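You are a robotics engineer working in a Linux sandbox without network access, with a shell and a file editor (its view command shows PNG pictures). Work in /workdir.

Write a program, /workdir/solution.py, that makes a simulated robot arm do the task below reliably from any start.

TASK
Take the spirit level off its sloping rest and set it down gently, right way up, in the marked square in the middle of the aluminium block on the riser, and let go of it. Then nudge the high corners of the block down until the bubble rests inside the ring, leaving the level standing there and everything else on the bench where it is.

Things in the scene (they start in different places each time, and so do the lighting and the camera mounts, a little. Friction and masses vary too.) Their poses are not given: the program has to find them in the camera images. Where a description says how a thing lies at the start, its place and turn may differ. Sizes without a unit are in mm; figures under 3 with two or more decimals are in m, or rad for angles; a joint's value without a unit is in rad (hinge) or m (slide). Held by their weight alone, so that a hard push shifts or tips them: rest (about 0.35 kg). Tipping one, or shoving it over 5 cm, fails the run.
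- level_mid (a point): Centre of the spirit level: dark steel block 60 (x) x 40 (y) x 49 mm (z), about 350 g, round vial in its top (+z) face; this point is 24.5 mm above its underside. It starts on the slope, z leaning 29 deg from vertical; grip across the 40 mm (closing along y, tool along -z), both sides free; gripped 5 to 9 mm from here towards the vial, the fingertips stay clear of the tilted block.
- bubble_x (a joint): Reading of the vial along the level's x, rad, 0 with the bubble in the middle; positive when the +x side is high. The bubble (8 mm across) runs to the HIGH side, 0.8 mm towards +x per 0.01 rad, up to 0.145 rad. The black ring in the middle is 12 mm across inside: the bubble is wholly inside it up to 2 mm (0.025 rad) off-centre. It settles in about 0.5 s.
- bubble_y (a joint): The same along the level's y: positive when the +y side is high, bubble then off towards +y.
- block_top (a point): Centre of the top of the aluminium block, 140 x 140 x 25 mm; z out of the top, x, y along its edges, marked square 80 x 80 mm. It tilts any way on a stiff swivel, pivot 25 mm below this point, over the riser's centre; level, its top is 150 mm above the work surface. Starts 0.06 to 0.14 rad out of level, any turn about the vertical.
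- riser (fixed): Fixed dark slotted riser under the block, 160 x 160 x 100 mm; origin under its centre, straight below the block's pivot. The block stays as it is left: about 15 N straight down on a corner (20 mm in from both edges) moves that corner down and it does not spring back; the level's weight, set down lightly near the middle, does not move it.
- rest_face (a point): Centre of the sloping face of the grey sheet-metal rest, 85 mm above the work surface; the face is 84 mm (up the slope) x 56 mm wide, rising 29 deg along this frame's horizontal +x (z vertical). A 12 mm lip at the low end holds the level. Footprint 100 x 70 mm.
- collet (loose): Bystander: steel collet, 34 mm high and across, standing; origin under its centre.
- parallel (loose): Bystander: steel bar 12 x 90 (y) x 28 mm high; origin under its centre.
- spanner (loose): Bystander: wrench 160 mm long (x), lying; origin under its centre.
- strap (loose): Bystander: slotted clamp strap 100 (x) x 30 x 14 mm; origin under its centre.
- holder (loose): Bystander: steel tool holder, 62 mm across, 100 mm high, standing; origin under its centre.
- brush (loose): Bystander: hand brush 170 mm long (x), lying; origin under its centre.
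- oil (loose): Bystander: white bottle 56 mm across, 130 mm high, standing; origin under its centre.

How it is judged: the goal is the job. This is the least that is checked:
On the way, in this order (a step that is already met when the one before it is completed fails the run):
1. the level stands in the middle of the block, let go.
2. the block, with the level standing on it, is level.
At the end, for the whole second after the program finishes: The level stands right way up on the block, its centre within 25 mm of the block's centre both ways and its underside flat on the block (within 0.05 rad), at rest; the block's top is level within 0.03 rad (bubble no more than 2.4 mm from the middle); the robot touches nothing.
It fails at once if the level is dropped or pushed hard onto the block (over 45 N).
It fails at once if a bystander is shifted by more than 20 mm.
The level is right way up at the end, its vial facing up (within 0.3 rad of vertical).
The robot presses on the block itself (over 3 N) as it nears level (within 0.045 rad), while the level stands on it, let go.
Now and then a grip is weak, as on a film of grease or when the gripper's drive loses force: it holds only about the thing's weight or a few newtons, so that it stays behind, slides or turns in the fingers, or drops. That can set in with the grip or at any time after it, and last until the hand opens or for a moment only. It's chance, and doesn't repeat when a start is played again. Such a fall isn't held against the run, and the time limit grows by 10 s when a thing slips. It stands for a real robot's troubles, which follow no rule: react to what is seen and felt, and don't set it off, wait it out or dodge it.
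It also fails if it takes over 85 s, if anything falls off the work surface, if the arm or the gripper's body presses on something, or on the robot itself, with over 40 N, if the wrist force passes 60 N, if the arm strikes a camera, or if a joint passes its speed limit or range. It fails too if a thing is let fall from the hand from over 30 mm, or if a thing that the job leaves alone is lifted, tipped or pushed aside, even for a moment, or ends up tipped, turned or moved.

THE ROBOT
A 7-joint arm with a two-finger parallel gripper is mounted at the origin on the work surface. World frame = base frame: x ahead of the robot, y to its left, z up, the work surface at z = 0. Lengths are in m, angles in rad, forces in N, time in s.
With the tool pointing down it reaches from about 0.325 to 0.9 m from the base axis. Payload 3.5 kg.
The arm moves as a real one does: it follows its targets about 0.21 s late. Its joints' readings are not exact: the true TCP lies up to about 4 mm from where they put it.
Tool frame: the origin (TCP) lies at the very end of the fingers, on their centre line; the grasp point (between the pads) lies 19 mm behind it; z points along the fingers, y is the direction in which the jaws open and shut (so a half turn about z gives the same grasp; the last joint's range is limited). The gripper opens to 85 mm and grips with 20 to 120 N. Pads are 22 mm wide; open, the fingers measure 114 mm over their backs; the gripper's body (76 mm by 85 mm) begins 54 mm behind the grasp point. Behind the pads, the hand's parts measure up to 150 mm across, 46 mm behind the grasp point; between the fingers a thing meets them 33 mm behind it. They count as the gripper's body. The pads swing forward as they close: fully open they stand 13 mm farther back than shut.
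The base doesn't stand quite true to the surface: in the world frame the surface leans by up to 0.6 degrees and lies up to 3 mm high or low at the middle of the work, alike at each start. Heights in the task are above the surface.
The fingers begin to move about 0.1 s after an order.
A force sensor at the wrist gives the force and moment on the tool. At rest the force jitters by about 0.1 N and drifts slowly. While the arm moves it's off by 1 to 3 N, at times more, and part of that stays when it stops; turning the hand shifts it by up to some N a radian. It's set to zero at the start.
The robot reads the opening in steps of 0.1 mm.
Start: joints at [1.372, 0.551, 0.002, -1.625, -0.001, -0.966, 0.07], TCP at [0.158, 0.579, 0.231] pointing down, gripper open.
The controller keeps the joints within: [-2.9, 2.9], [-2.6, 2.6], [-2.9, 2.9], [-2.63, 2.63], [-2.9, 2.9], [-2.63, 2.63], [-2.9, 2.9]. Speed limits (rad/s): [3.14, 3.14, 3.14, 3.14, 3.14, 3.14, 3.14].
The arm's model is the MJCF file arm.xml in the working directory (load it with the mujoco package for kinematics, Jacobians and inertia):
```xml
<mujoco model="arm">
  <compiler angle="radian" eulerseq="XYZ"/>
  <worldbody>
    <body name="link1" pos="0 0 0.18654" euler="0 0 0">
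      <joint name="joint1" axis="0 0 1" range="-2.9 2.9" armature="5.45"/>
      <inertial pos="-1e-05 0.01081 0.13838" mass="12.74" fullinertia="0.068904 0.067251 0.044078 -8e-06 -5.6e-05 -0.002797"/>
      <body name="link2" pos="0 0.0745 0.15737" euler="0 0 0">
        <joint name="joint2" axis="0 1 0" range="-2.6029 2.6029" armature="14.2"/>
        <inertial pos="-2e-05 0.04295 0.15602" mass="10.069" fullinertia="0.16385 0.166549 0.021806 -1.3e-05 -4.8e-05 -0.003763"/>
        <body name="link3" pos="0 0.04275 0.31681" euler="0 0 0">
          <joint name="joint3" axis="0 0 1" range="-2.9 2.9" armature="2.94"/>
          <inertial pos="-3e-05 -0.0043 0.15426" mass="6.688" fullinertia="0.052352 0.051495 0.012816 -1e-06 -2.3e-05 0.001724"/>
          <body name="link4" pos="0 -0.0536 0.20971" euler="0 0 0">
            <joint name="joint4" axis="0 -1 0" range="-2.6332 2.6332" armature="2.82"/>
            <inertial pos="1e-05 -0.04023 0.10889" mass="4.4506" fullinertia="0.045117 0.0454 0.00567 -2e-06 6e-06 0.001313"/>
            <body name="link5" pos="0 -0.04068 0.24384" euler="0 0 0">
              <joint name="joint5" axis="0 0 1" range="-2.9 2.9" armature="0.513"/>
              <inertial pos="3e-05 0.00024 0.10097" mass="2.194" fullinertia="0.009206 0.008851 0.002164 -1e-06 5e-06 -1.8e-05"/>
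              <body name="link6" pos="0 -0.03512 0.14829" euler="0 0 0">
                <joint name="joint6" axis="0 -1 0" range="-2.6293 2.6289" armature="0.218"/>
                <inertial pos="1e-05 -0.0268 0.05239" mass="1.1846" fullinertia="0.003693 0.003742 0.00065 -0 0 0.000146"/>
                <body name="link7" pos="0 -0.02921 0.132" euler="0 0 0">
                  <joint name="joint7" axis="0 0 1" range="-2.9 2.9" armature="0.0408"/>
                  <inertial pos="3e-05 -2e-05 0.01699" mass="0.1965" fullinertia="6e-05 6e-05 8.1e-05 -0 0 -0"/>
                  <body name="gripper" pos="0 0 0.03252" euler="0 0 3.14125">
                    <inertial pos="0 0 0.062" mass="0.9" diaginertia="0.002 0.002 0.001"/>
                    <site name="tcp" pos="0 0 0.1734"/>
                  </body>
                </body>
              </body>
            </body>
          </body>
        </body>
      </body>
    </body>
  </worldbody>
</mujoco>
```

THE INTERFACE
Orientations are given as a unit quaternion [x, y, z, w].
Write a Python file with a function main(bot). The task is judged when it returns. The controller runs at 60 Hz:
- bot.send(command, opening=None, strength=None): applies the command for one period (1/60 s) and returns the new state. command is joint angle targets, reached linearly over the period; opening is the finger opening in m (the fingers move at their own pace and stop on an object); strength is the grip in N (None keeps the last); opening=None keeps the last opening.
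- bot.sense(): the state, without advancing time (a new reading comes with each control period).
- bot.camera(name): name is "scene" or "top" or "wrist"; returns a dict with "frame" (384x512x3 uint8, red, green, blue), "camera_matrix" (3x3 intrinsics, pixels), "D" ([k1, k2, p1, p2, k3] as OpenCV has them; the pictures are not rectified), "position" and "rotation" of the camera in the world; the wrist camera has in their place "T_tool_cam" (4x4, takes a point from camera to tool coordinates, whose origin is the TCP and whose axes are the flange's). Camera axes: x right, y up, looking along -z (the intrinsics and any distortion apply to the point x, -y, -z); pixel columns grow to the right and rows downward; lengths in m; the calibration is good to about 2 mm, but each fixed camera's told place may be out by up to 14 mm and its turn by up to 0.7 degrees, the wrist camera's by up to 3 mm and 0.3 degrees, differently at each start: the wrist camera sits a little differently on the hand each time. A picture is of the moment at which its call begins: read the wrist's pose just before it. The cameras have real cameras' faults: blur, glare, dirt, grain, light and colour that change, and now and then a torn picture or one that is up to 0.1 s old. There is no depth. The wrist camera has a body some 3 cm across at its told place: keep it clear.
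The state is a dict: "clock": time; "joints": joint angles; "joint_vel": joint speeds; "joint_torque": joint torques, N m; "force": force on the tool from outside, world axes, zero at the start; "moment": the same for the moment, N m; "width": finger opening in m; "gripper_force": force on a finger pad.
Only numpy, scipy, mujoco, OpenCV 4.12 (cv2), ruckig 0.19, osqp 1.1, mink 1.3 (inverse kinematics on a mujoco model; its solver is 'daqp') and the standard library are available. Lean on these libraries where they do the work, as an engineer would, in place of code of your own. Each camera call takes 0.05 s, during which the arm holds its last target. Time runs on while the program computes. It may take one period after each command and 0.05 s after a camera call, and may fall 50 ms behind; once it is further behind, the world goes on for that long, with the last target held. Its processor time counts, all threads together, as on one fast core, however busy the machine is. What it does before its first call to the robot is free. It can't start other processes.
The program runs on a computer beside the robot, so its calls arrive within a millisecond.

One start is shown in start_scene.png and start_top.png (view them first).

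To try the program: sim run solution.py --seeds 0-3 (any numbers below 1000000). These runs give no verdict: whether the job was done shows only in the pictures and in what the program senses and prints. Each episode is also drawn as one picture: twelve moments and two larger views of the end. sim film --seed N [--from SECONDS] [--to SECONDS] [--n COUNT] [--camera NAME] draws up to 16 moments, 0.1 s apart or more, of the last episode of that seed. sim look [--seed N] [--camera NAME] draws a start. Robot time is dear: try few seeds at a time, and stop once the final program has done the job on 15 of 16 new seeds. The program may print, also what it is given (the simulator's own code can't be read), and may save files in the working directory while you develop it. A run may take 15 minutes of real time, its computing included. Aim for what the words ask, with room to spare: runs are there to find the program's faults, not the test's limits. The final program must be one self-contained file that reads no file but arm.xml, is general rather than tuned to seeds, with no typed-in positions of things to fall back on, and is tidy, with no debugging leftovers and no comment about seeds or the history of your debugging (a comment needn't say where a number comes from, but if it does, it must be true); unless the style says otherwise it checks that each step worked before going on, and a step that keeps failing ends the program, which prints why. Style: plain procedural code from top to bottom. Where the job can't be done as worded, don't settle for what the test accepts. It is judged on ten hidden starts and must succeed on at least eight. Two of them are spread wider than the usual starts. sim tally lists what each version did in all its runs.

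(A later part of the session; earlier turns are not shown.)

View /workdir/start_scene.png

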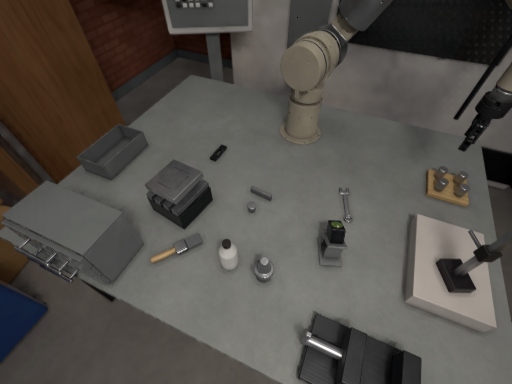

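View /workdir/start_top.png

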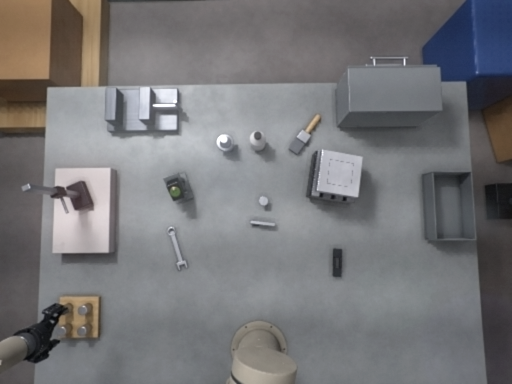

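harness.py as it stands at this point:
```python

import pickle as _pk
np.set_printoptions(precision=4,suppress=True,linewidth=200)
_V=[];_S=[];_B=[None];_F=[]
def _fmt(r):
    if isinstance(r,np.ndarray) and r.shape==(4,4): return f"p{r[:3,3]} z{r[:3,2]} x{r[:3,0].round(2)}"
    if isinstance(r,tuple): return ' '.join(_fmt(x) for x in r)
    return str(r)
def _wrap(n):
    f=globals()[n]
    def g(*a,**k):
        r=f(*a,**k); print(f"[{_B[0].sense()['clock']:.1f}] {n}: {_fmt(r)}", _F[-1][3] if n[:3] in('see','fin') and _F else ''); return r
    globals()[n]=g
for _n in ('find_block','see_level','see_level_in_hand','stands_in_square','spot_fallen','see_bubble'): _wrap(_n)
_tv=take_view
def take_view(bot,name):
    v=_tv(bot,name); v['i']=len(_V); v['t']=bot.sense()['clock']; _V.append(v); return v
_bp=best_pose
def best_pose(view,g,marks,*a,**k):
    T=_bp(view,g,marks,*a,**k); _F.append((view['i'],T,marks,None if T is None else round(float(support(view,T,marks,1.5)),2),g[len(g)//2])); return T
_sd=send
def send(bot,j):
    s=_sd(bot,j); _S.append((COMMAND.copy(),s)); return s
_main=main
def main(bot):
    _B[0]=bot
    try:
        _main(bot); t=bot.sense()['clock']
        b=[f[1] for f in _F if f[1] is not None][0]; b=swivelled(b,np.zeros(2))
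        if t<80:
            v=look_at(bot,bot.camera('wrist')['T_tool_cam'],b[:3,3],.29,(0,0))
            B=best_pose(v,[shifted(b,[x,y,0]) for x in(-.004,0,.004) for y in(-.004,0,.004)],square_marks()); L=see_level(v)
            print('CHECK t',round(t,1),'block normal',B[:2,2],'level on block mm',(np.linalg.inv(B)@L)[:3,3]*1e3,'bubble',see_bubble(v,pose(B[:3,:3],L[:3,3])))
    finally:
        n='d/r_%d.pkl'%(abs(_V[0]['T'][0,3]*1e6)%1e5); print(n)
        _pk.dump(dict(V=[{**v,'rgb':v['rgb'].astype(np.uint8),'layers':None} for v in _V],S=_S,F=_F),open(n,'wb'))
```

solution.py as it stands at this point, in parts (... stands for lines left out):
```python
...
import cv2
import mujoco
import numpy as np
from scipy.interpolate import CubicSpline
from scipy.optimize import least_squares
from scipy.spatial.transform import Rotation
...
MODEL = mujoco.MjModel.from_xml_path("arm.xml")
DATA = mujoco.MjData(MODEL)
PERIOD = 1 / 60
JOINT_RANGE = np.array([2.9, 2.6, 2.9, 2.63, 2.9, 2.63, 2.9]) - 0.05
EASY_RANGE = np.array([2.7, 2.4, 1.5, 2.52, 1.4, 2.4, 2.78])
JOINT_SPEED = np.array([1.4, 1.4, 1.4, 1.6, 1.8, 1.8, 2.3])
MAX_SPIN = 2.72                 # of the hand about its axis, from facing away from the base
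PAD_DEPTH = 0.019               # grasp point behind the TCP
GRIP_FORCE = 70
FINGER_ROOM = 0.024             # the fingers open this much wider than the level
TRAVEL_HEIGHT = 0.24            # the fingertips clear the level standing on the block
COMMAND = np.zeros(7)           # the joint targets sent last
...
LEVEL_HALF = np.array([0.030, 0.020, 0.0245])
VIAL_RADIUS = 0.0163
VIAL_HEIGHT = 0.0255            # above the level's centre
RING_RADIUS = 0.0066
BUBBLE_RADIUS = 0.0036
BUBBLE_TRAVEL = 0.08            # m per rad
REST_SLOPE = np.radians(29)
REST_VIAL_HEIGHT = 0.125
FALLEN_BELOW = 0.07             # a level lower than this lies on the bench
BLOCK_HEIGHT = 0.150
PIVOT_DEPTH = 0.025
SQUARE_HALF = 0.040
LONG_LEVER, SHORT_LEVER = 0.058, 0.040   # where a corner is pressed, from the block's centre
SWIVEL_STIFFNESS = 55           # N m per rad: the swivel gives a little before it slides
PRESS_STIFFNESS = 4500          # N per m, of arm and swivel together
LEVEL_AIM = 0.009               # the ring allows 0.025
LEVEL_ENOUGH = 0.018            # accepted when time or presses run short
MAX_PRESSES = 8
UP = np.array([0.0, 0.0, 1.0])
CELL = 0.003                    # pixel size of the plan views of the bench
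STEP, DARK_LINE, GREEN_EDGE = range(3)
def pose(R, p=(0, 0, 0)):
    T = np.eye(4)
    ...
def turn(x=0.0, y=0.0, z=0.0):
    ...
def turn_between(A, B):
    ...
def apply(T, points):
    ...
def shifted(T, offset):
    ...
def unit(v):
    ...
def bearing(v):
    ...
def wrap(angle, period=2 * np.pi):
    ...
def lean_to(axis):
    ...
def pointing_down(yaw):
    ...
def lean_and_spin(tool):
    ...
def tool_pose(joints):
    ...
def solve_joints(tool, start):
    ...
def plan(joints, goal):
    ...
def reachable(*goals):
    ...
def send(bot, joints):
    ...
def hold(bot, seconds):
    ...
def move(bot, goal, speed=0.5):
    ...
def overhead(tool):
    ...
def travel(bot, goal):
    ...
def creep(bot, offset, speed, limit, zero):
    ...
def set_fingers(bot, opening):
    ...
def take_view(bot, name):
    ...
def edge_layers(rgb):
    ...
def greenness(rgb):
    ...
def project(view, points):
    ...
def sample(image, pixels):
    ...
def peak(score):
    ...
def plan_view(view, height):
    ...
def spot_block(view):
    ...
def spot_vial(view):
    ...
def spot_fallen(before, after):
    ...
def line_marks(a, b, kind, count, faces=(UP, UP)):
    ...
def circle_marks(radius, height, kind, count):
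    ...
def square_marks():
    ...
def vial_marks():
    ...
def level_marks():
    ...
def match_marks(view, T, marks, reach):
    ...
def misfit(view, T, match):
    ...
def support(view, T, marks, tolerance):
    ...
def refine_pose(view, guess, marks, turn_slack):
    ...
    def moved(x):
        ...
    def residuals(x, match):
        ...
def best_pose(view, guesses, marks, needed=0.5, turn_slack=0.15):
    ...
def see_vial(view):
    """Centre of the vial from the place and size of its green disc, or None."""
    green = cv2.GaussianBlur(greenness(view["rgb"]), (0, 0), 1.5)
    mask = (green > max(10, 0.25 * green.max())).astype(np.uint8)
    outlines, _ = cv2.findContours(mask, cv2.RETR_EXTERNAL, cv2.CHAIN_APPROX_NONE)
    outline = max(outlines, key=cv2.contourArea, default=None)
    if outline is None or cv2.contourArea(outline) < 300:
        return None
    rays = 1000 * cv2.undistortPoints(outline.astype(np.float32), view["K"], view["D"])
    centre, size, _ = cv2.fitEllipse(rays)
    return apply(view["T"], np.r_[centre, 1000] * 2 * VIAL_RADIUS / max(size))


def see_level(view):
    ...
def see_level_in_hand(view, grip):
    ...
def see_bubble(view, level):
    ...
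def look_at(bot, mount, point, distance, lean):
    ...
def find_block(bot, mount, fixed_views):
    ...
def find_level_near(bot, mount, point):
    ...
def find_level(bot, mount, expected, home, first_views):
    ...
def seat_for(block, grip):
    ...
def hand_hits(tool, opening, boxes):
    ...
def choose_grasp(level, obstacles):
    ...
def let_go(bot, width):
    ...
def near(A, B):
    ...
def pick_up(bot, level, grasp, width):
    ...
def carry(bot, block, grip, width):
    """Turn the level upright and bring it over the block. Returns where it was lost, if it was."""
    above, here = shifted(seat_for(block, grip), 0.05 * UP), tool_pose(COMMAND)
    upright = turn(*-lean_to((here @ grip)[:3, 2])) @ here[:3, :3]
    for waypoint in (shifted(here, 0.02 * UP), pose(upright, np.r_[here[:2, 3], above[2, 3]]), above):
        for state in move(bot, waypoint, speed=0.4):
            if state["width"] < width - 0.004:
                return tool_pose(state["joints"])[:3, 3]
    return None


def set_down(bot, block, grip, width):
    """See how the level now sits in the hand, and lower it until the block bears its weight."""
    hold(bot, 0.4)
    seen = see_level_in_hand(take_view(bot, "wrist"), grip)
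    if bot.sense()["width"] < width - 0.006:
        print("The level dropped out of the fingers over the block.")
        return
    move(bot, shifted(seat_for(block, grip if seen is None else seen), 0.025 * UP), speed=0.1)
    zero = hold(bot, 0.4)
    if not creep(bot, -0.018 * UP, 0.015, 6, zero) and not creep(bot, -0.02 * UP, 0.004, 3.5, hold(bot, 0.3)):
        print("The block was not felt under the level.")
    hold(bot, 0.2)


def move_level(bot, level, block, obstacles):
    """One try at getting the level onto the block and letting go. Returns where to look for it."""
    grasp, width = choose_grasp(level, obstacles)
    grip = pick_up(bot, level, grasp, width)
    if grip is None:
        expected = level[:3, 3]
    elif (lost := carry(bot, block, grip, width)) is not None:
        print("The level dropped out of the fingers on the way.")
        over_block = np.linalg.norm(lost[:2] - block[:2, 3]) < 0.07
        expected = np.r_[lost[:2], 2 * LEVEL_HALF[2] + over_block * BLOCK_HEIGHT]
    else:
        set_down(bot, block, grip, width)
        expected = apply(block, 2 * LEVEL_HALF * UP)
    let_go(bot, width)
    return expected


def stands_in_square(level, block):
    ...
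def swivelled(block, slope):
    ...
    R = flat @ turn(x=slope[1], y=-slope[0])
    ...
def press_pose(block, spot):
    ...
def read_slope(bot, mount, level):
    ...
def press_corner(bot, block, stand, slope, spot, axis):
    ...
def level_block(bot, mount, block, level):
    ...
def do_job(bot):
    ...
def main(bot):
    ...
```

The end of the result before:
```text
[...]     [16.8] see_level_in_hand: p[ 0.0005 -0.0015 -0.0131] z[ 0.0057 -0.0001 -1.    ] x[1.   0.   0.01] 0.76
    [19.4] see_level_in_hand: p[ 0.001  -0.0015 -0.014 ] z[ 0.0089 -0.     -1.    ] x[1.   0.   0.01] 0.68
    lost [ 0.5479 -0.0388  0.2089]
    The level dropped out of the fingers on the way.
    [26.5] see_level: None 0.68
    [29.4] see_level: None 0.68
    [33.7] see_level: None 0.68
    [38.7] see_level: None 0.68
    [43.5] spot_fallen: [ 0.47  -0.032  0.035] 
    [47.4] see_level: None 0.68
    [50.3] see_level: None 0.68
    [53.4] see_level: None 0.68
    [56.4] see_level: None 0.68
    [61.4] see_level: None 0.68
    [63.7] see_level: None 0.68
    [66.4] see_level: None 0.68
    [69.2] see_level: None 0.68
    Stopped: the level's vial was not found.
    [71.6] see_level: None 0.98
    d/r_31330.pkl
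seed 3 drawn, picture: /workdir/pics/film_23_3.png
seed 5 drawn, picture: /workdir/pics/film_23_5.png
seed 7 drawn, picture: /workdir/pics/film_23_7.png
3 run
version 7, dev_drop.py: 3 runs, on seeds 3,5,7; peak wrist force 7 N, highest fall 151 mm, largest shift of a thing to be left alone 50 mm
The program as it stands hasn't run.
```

```bash
cd /workdir; python - <<'E'
import pickle,cv2,numpy as np
R=[]
for n in (81328,56499,31330):
    V=pickle.load(open(f'd/r_{n}.pkl','rb'))['V']
    R.append(np.hstack([V[i]['rgb'][...,::-1] for i in (7,8,12,13)]))
cv2.imwrite('m.png',np.vstack(R))
E
```

View /workdir/m.png

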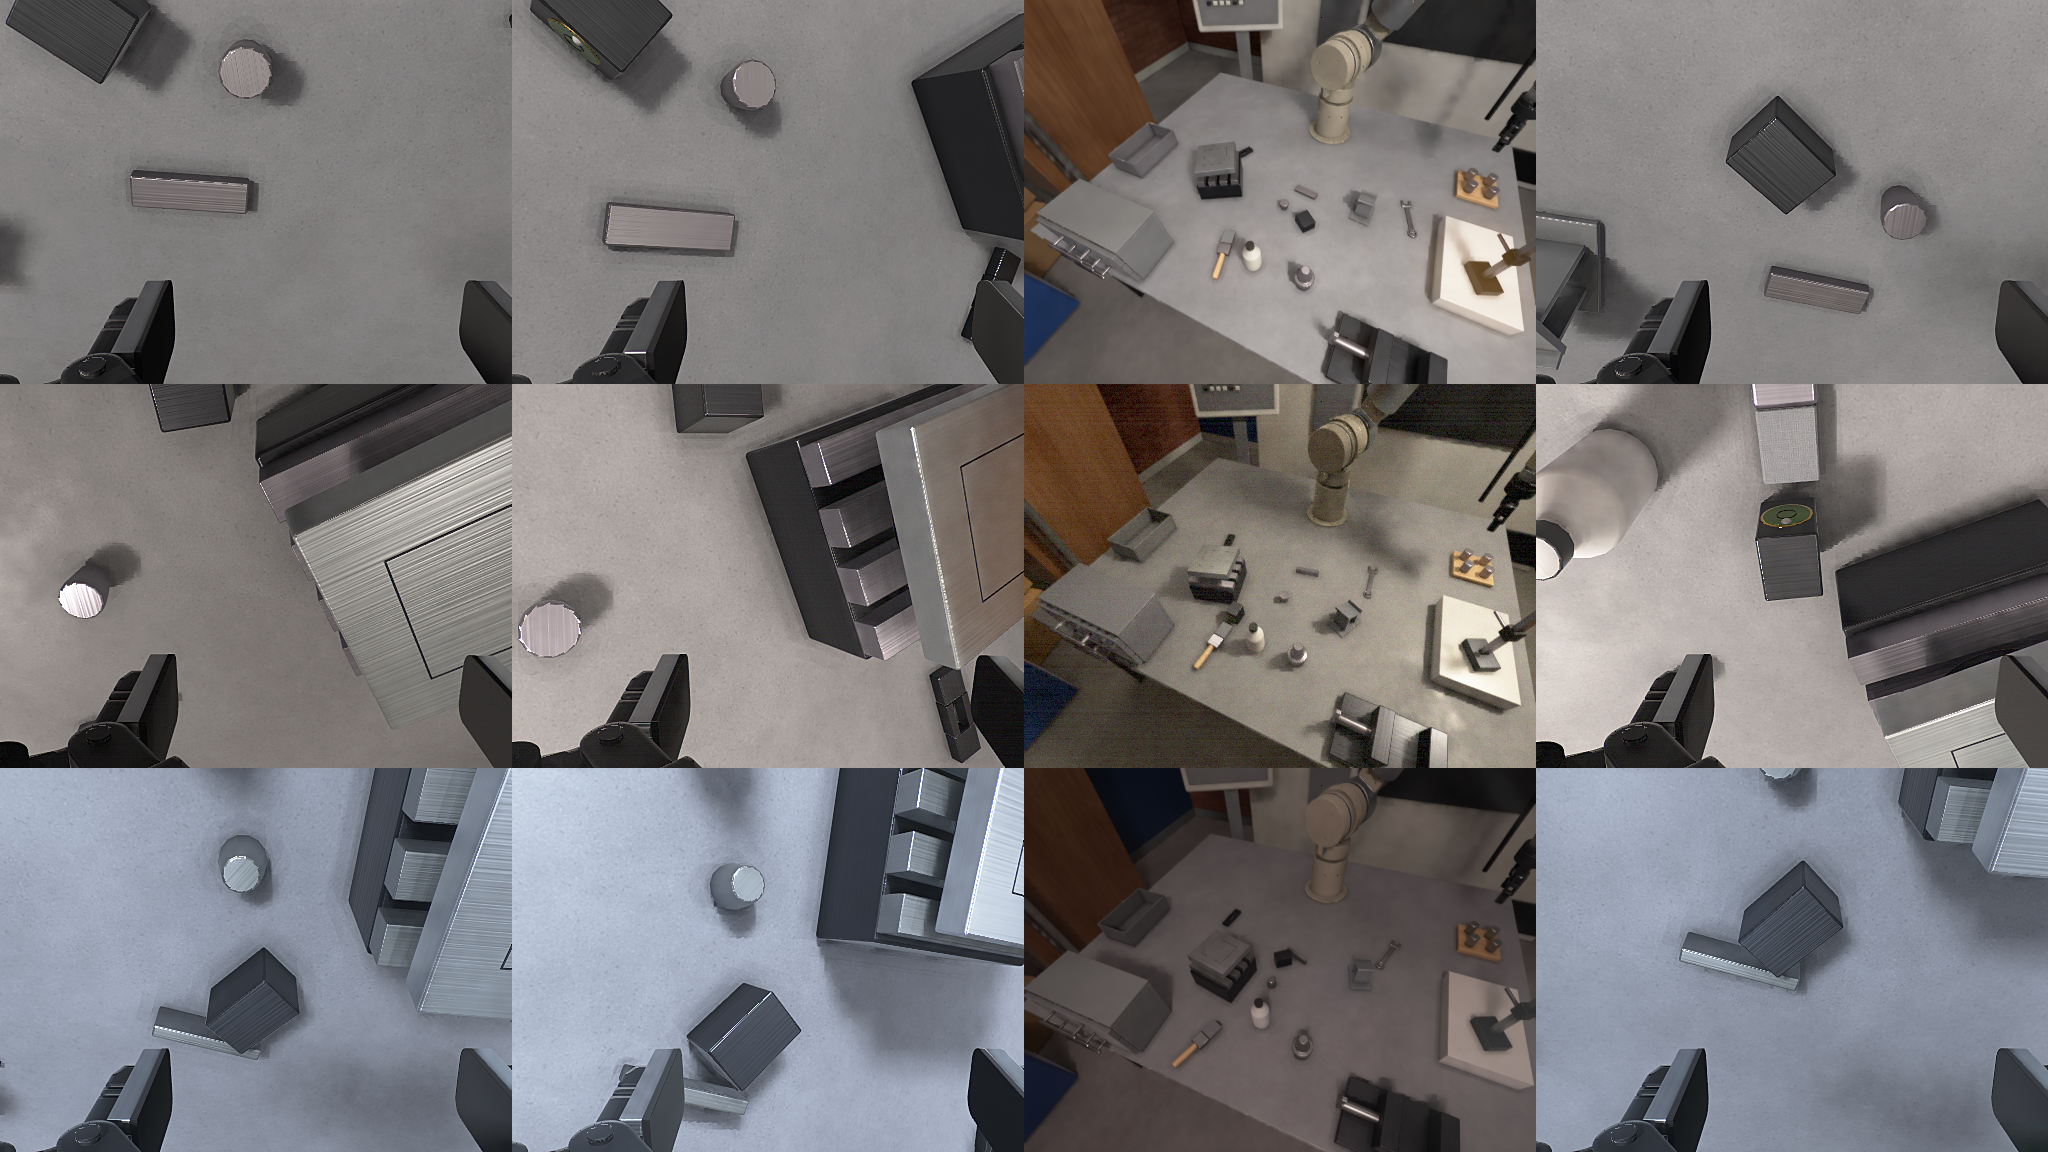

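```bash
cd /workdir; cat > t8.py <<'E'
import pickle,glob
from solution import *
np.set_printoptions(precision=3,suppress=True)
R=[]
for n in (81328,31330):
    V=pickle.load(open(f'd/r_{n}.pkl','rb'))['V']; G=[]
    for i in (13,14,15,16):
        v=V[i]; v=dict(v,rgb=v['rgb'].astype(np.float32)); v['layers']=edge_layers(v['rgb'])
        g=cv2.GaussianBlur(greenness(v['rgb']),(0,0),1.5); L=see_level(v); print(n,i,g.max(),(g>10).sum(),(g>6).sum(),see_vial(v),None if L is None else L[:3,2:].T)
        G.append(cv2.cvtColor(np.clip(g*10,0,255).astype(np.uint8),cv2.COLOR_GRAY2BGR))
    R+=[np.hstack([V[i]['rgb'][...,::-1] for i in (13,14,15,16)]),np.hstack(G)]
cv2.imwrite('m.png',np.vstack(R[:3]))
E
python t8.py
```

View /workdir/m.png

```text
81328 13 1.8149093 0 0 None None
81328 14 13.581272 136 277 None None
81328 15 3.247991 0 0 None None
81328 16 2.2914436 0 0 None None
31330 13 7.5942535 0 366 None None
31330 14 5.5196996 0 0 None None
31330 15 6.0494285 0 1 None None
31330 16 10.97699 44 174 None None
```

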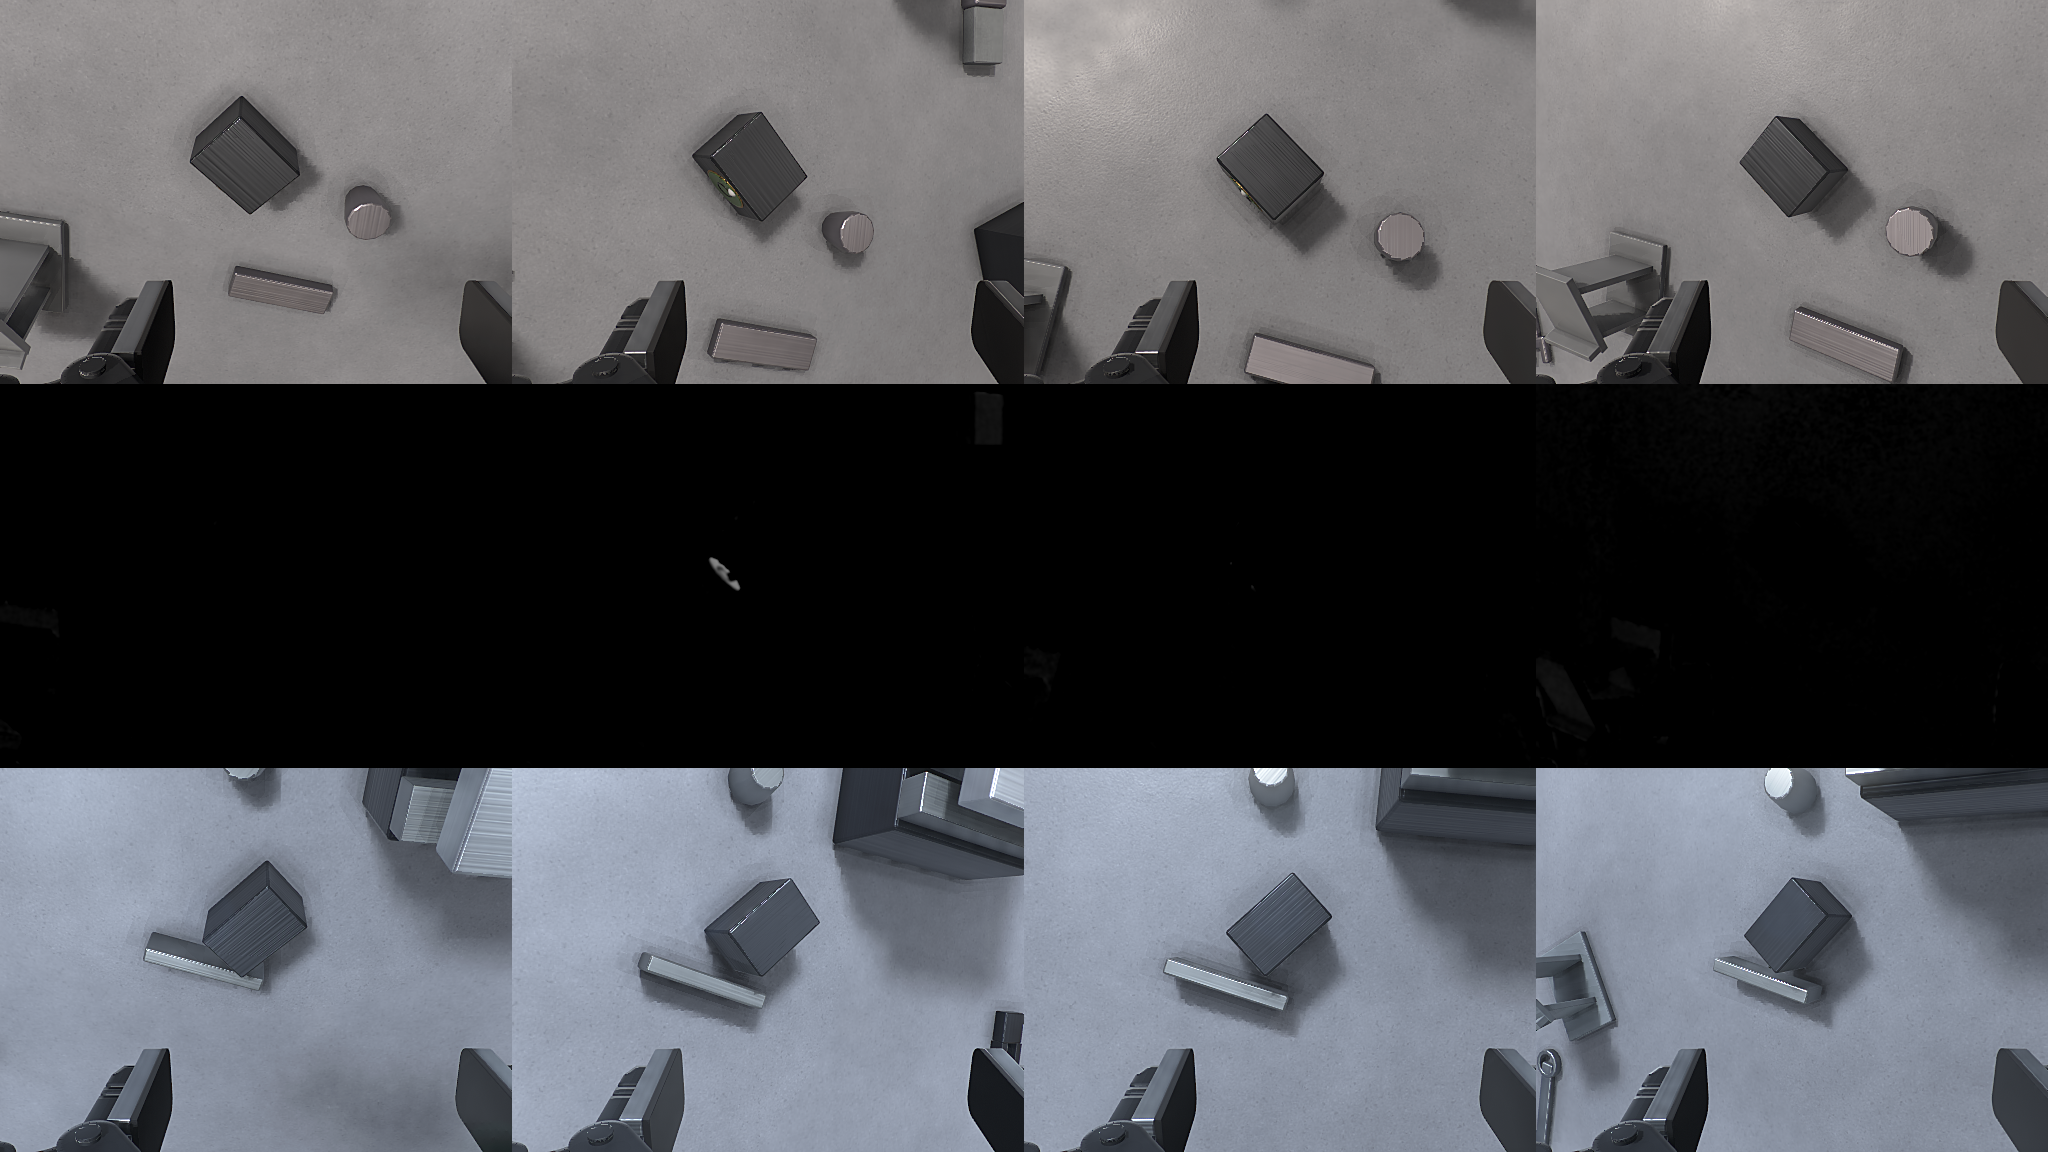

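```bash
cd /workdir; python - <<'E'
s=open('solution.py').read()
s=s.replace('(green > max(10, 0.25 * green.max()))','(green > np.maximum(3 + 0.04 * view["rgb"][..., 1], 0.25 * green.max()))')
s=s.replace('cv2.contourArea(outline) < 300','cv2.contourArea(outline) < 120')
open('solution.py','w').write(s)
h=open('harness.py').read().replace("            print('CHECK","            if L is not None and B is not None: print('CHECK")
open('harness.py','w').write(h)
E
python t8.py; cat > t9.py <<'E'
import pickle,glob
from solution import *
for f in glob.glob('d/r_*'):
    o=pickle.load(open(f,'rb')); v=o['V'][3]; v=dict(v,rgb=v['rgb'].astype(np.float32)); v['layers']=edge_layers(v['rgb'])
    L=see_level(v); T=[x[1] for x in o['F'] if x[0]==3][-1]
    print(f,round(np.linalg.norm((L-T)[:3,3])*1e3,1),round(support(v,L,level_marks(),1.5),2),end=' scene fallback mm: ')
    sc=dict(o['V'][1]); sc['rgb']=sc['rgb'].astype(np.float32)
    print(round(np.linalg.norm(spot_vial(sc)-apply(L,UP*.025))*1e3),round(np.linalg.norm((spot_block(sc)-o['F'][0][1])[:3,3])*1e3))
E
python t9.py
(cat solution.py harness.py inject.py; echo DELAY=0.35) > dev_drop.py; sim run dev_drop.py --seeds 10 | grep -v see_bubble
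(cat solution.py harness.py; sed 's/carry/set_down/g' inject.py; echo DELAY=0.9) > dev_drop.py; sim run dev_drop.py --seeds 12 | grep -v see_bubble; sim tally | tail -3
```

```text
81328 13 1.8149093 0 0 None None
81328 14 13.581272 136 277 [ 0.525  0.086 -0.02 ] [[-0.772  0.636  0.024]
 [ 0.545  0.084  0.016]]
81328 15 3.247991 0 0 None None
81328 16 2.2914436 0 0 None None
31330 13 7.5942535 0 366 None None
31330 14 5.5196996 0 0 None None
31330 15 6.0494285 0 1 None None
31330 16 10.97699 44 174 None None
d/r_56499.pkl 0.1 0.91 scene fallback mm: 6 801
d/r_78725.pkl 0.2 0.91 scene fallback mm: 7 7
d/r_59659.pkl 0.2 0.89 scene fallback mm: 13 15
d/r_78271.pkl 0.3 0.9 scene fallback mm: 14 10
d/r_81328.pkl 0.3 0.9 scene fallback mm: 4 6
d/r_52469.pkl 0.1 0.9 scene fallback mm: 12 19
d/r_86741.pkl 0.2 0.92 scene fallback mm: 8 13
d/r_53310.pkl 0.2 0.9 scene fallback mm: 15 341
d/r_67647.pkl 0.3 0.91 scene fallback mm: 16 763
d/r_66822.pkl 0.1 0.9 scene fallback mm: 15 18
d/r_52533.pkl 0.1 0.93 scene fallback mm: 8 8
d/r_48464.pkl 0.3 0.84 scene fallback mm: 15 13
d/r_44734.pkl 0.2 0.87 scene fallback mm: 6 3
d/r_72450.pkl 0.3 0.9 scene fallback mm: 11 10
d/r_54898.pkl 0.8 0.88 scene fallback mm: 15 402
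d/r_31330.pkl 0.4 0.9 scene fallback mm: 12 310
d/r_59032.pkl 0.2 0.92 scene fallback mm: 11 13
seed 10: ran (58.18 s, 4.21 s of it while the program computed)
  peaks (forces smoothed over 0.04 s; joint_speed as a share of its limit): {'wrist_N': 16.23, 'joint_speed': 0.72}
  printed:
    [4.1] find_block: p[0.5945 0.0829 0.1478] z[-0.0918  0.0092  0.9957] x[0.59 0.8  0.05] 0.98
    [6.9] see_level: p[ 0.5068 -0.2161  0.0989] z[-0.4743 -0.0562  0.8786] x[0.87 0.1  0.48] 0.9
    [13.1] see_level_in_hand: p[-0.0008 -0.0025 -0.0124] z[-0.0032 -0.     -1.    ] x[ 1. -0. -0.] 0.7
    lost None
    [18.2] see_level_in_hand: p[-0.0173 -0.002   0.02  ] z[-0.0376 -0.     -0.9993] x[ 1.   -0.   -0.04] 0.78
    [26.9] see_level: p[0.5905 0.0826 0.1697] z[-0.086  -0.0032  0.9963] x[-0.8   0.59 -0.07] 0.84
    [26.9] stands_in_square: True 
    Done: the bubble rests 0.4 mm from the middle.
    [56.7] see_level: p[0.5965 0.0819 0.1702] z[-0.0245 -0.0159  0.9996] x[ 0.81 -0.59  0.01] 0.92
    CHECK t 53.1 block normal [-0.0039 -0.0015] level on block mm [-0.9161  0.3434 22.3258] bubble [0.0012 0.0012]
    d/r_49603.pkl
seed 10 drawn, picture: /workdir/pics/film_24_10.png
1 run
seed 12: stopped at 24.15 s: the force at the wrist passed 60 N (24.15 s, 1.21 s of it while the program computed)
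  peaks (forces smoothed over 0.04 s; joint_speed as a share of its limit): {'wrist_N': 60.47, 'joint_speed': 0.45}
  printed:
    [5.0] find_block: p[ 0.5347 -0.2095  0.1493] z[-0.0395  0.0577  0.9976] x[ 0.44  0.9  -0.03] 0.98
    [8.3] see_level: p[0.5572 0.2721 0.1054] z[-0.4676  0.0304  0.8834] x[ 0.88 -0.06  0.47] 0.92
    [14.3] see_level_in_hand: p[-0.0062 -0.0008  0.0004] z[-0.0036  0.     -1.    ] x[ 1. -0. -0.] 0.8
    The grip is weak or the level slipped: putting it back to grip again.
    [16.4] see_level_in_hand: p[ 0.0003 -0.0007 -0.0121] z[-0.0019 -0.0001 -1.    ] x[ 1.  0. -0.] 0.81
    [18.9] see_level_in_hand: p[ 0.0004 -0.0009 -0.0119] z[-0.0061  0.     -1.    ] x[ 1.   -0.   -0.01] 0.79
    [23.3] see_level_in_hand: p[ 0.0005 -0.0008 -0.012 ] z[-0.0055  0.     -1.    ] x[ 1.   -0.   -0.01] 0.76
    d/r_56724.pkl
seed 12 drawn, picture: /workdir/pics/film_25_12.png
1 run
version 8, dev_drop.py: 1 runs, on seeds 10; peak wrist force 16 N, highest fall 19 mm, largest shift of a thing to be left alone 0 mm
version 9, dev_drop.py: 1 runs, on seeds 12; peak wrist force 60 N, highest fall 23 mm, largest shift of a thing to be left alone 1 mm
The program as it stands hasn't run.
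```

```bash
cd /workdir; python - <<'E'
s=open('solution.py').read()
i=s.index("    move(bot, shifted(seat_for(block, grip if seen");j=s.index("def move_level")
s=s[:i]+'''    seat = seat_for(block, grip if seen is None else seen)
    height = max((tool_pose(COMMAND) - seat)[2, 3], 0.015)
    move(bot, shifted(seat, height * UP), speed=0.1)
    touched = creep(bot, (0.007 - height) * UP, 0.018, 5, hold(bot, 0.3))
    if not touched and not creep(bot, -0.02 * UP, 0.004, 3.5, hold(bot, 0.3)):
        print("The block was not felt under the level.")
    hold(bot, 0.2)


'''+s[j:]
s=s.replace("shifted(seat_for(block, grip), 0.05 * UP)","shifted(seat_for(block, grip), 0.055 * UP)")
open('solution.py','w').write(s)
E
(cat solution.py harness.py; sed 's/carry/set_down/g' inject.py; echo DELAY=2.7) > dev_drop.py; sim run dev_drop.py --seeds 12 | grep -v see_bubble
(cat solution.py harness.py; sed 's/carry/set_down/g' inject.py; echo DELAY=1.3) > dev_drop.py; sim run dev_drop.py --seeds 13 | grep -v see_bubble
```

```text
seed 12: ran (54.67 s, 3.77 s of it while the program computed)
  peaks (forces smoothed over 0.04 s; joint_speed as a share of its limit): {'wrist_N': 20.79, 'joint_speed': 0.69}
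  printed:
    [4.9] find_block: p[ 0.5347 -0.2095  0.1493] z[-0.0395  0.0583  0.9975] x[ 0.44  0.9  -0.03] 0.98
    [8.2] see_level: p[0.5572 0.2721 0.1053] z[-0.4677  0.0301  0.8834] x[ 0.88 -0.06  0.47] 0.92
    [14.3] see_level_in_hand: p[-0.0075 -0.0007 -0.0003] z[-0.0059  0.     -1.    ] x[ 1.    0.   -0.01] 0.79
    The grip is weak or the level slipped: putting it back to grip again.
    [15.5] see_level_in_hand: p[-0.0073 -0.0009 -0.0003] z[-0.0007  0.0002 -1.    ] x[ 1. -0. -0.] 0.83
    [18.4] see_level_in_hand: p[-0.0004 -0.0009 -0.0123] z[-0.0053  0.     -1.    ] x[ 1.    0.   -0.01] 0.79
    [22.8] see_level_in_hand: p[-0.0006 -0.0005 -0.0115] z[-0.0133  0.     -0.9999] x[ 1.    0.   -0.01] 0.75
    lost None
    [28.5] see_level: p[ 0.5336 -0.2077  0.1731] z[-0.0538  0.0382  0.9978] x[-0.89  0.46 -0.07] 0.83
    [28.5] stands_in_square: True 
    Done: the bubble rests 0.2 mm from the middle.
    [53.1] see_level: p[ 0.5346 -0.2124  0.1734] z[0.0023 0.0265 0.9996] x[ 0.89 -0.46  0.01] 0.96
    CHECK t 50.3 block normal [-0.0018 -0.0118] level on block mm [-1.06   -0.092  23.2718] bubble [-0.0013 -0.0075]
    d/r_56724.pkl
seed 12 drawn, picture: /workdir/pics/film_26_12.png
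1 run
seed 13: ran (57.48 s, 4.02 s of it while the program computed)
  peaks (forces smoothed over 0.04 s; joint_speed as a share of its limit): {'wrist_N': 18.67, 'joint_speed': 0.69}
  printed:
    [4.4] find_block: p[ 0.5171 -0.0523  0.1498] z[-0.0631  0.0026  0.998 ] x[1.   0.06 0.06] 0.98
    [7.3] see_level: p[0.5706 0.2957 0.1052] z[-0.4711  0.0157  0.882 ] x[ 0.88 -0.03  0.47] 0.91
    [13.3] see_level_in_hand: p[-0.0012  0.001  -0.0127] z[-0.0004 -0.     -1.    ] x[ 1.  0. -0.] 0.81
    [17.0] see_level_in_hand: p[-0.0017  0.0012 -0.0113] z[-0.0137 -0.     -0.9999] x[ 1.    0.   -0.01] 0.71
    lost None
    [22.0] see_level: p[ 0.5064 -0.0445  0.173 ] z[-0.071   0.0168  0.9973] x[-1.   -0.06 -0.07] 0.87
    [22.0] stands_in_square: True 
    Done: the bubble rests 0.5 mm from the middle.
    [56.0] see_level: p[ 0.5094 -0.0436  0.1735] z[-0.0072 -0.0139  0.9999] x[-1.   -0.06 -0.01] 0.95
    CHECK t 52.6 block normal [-0.0031  0.0067] level on block mm [-8.371   9.4545 23.0821] bubble [ 0.0012 -0.005 ]
    d/r_76631.pkl
seed 13 drawn, picture: /workdir/pics/film_27_13.png
1 run
```

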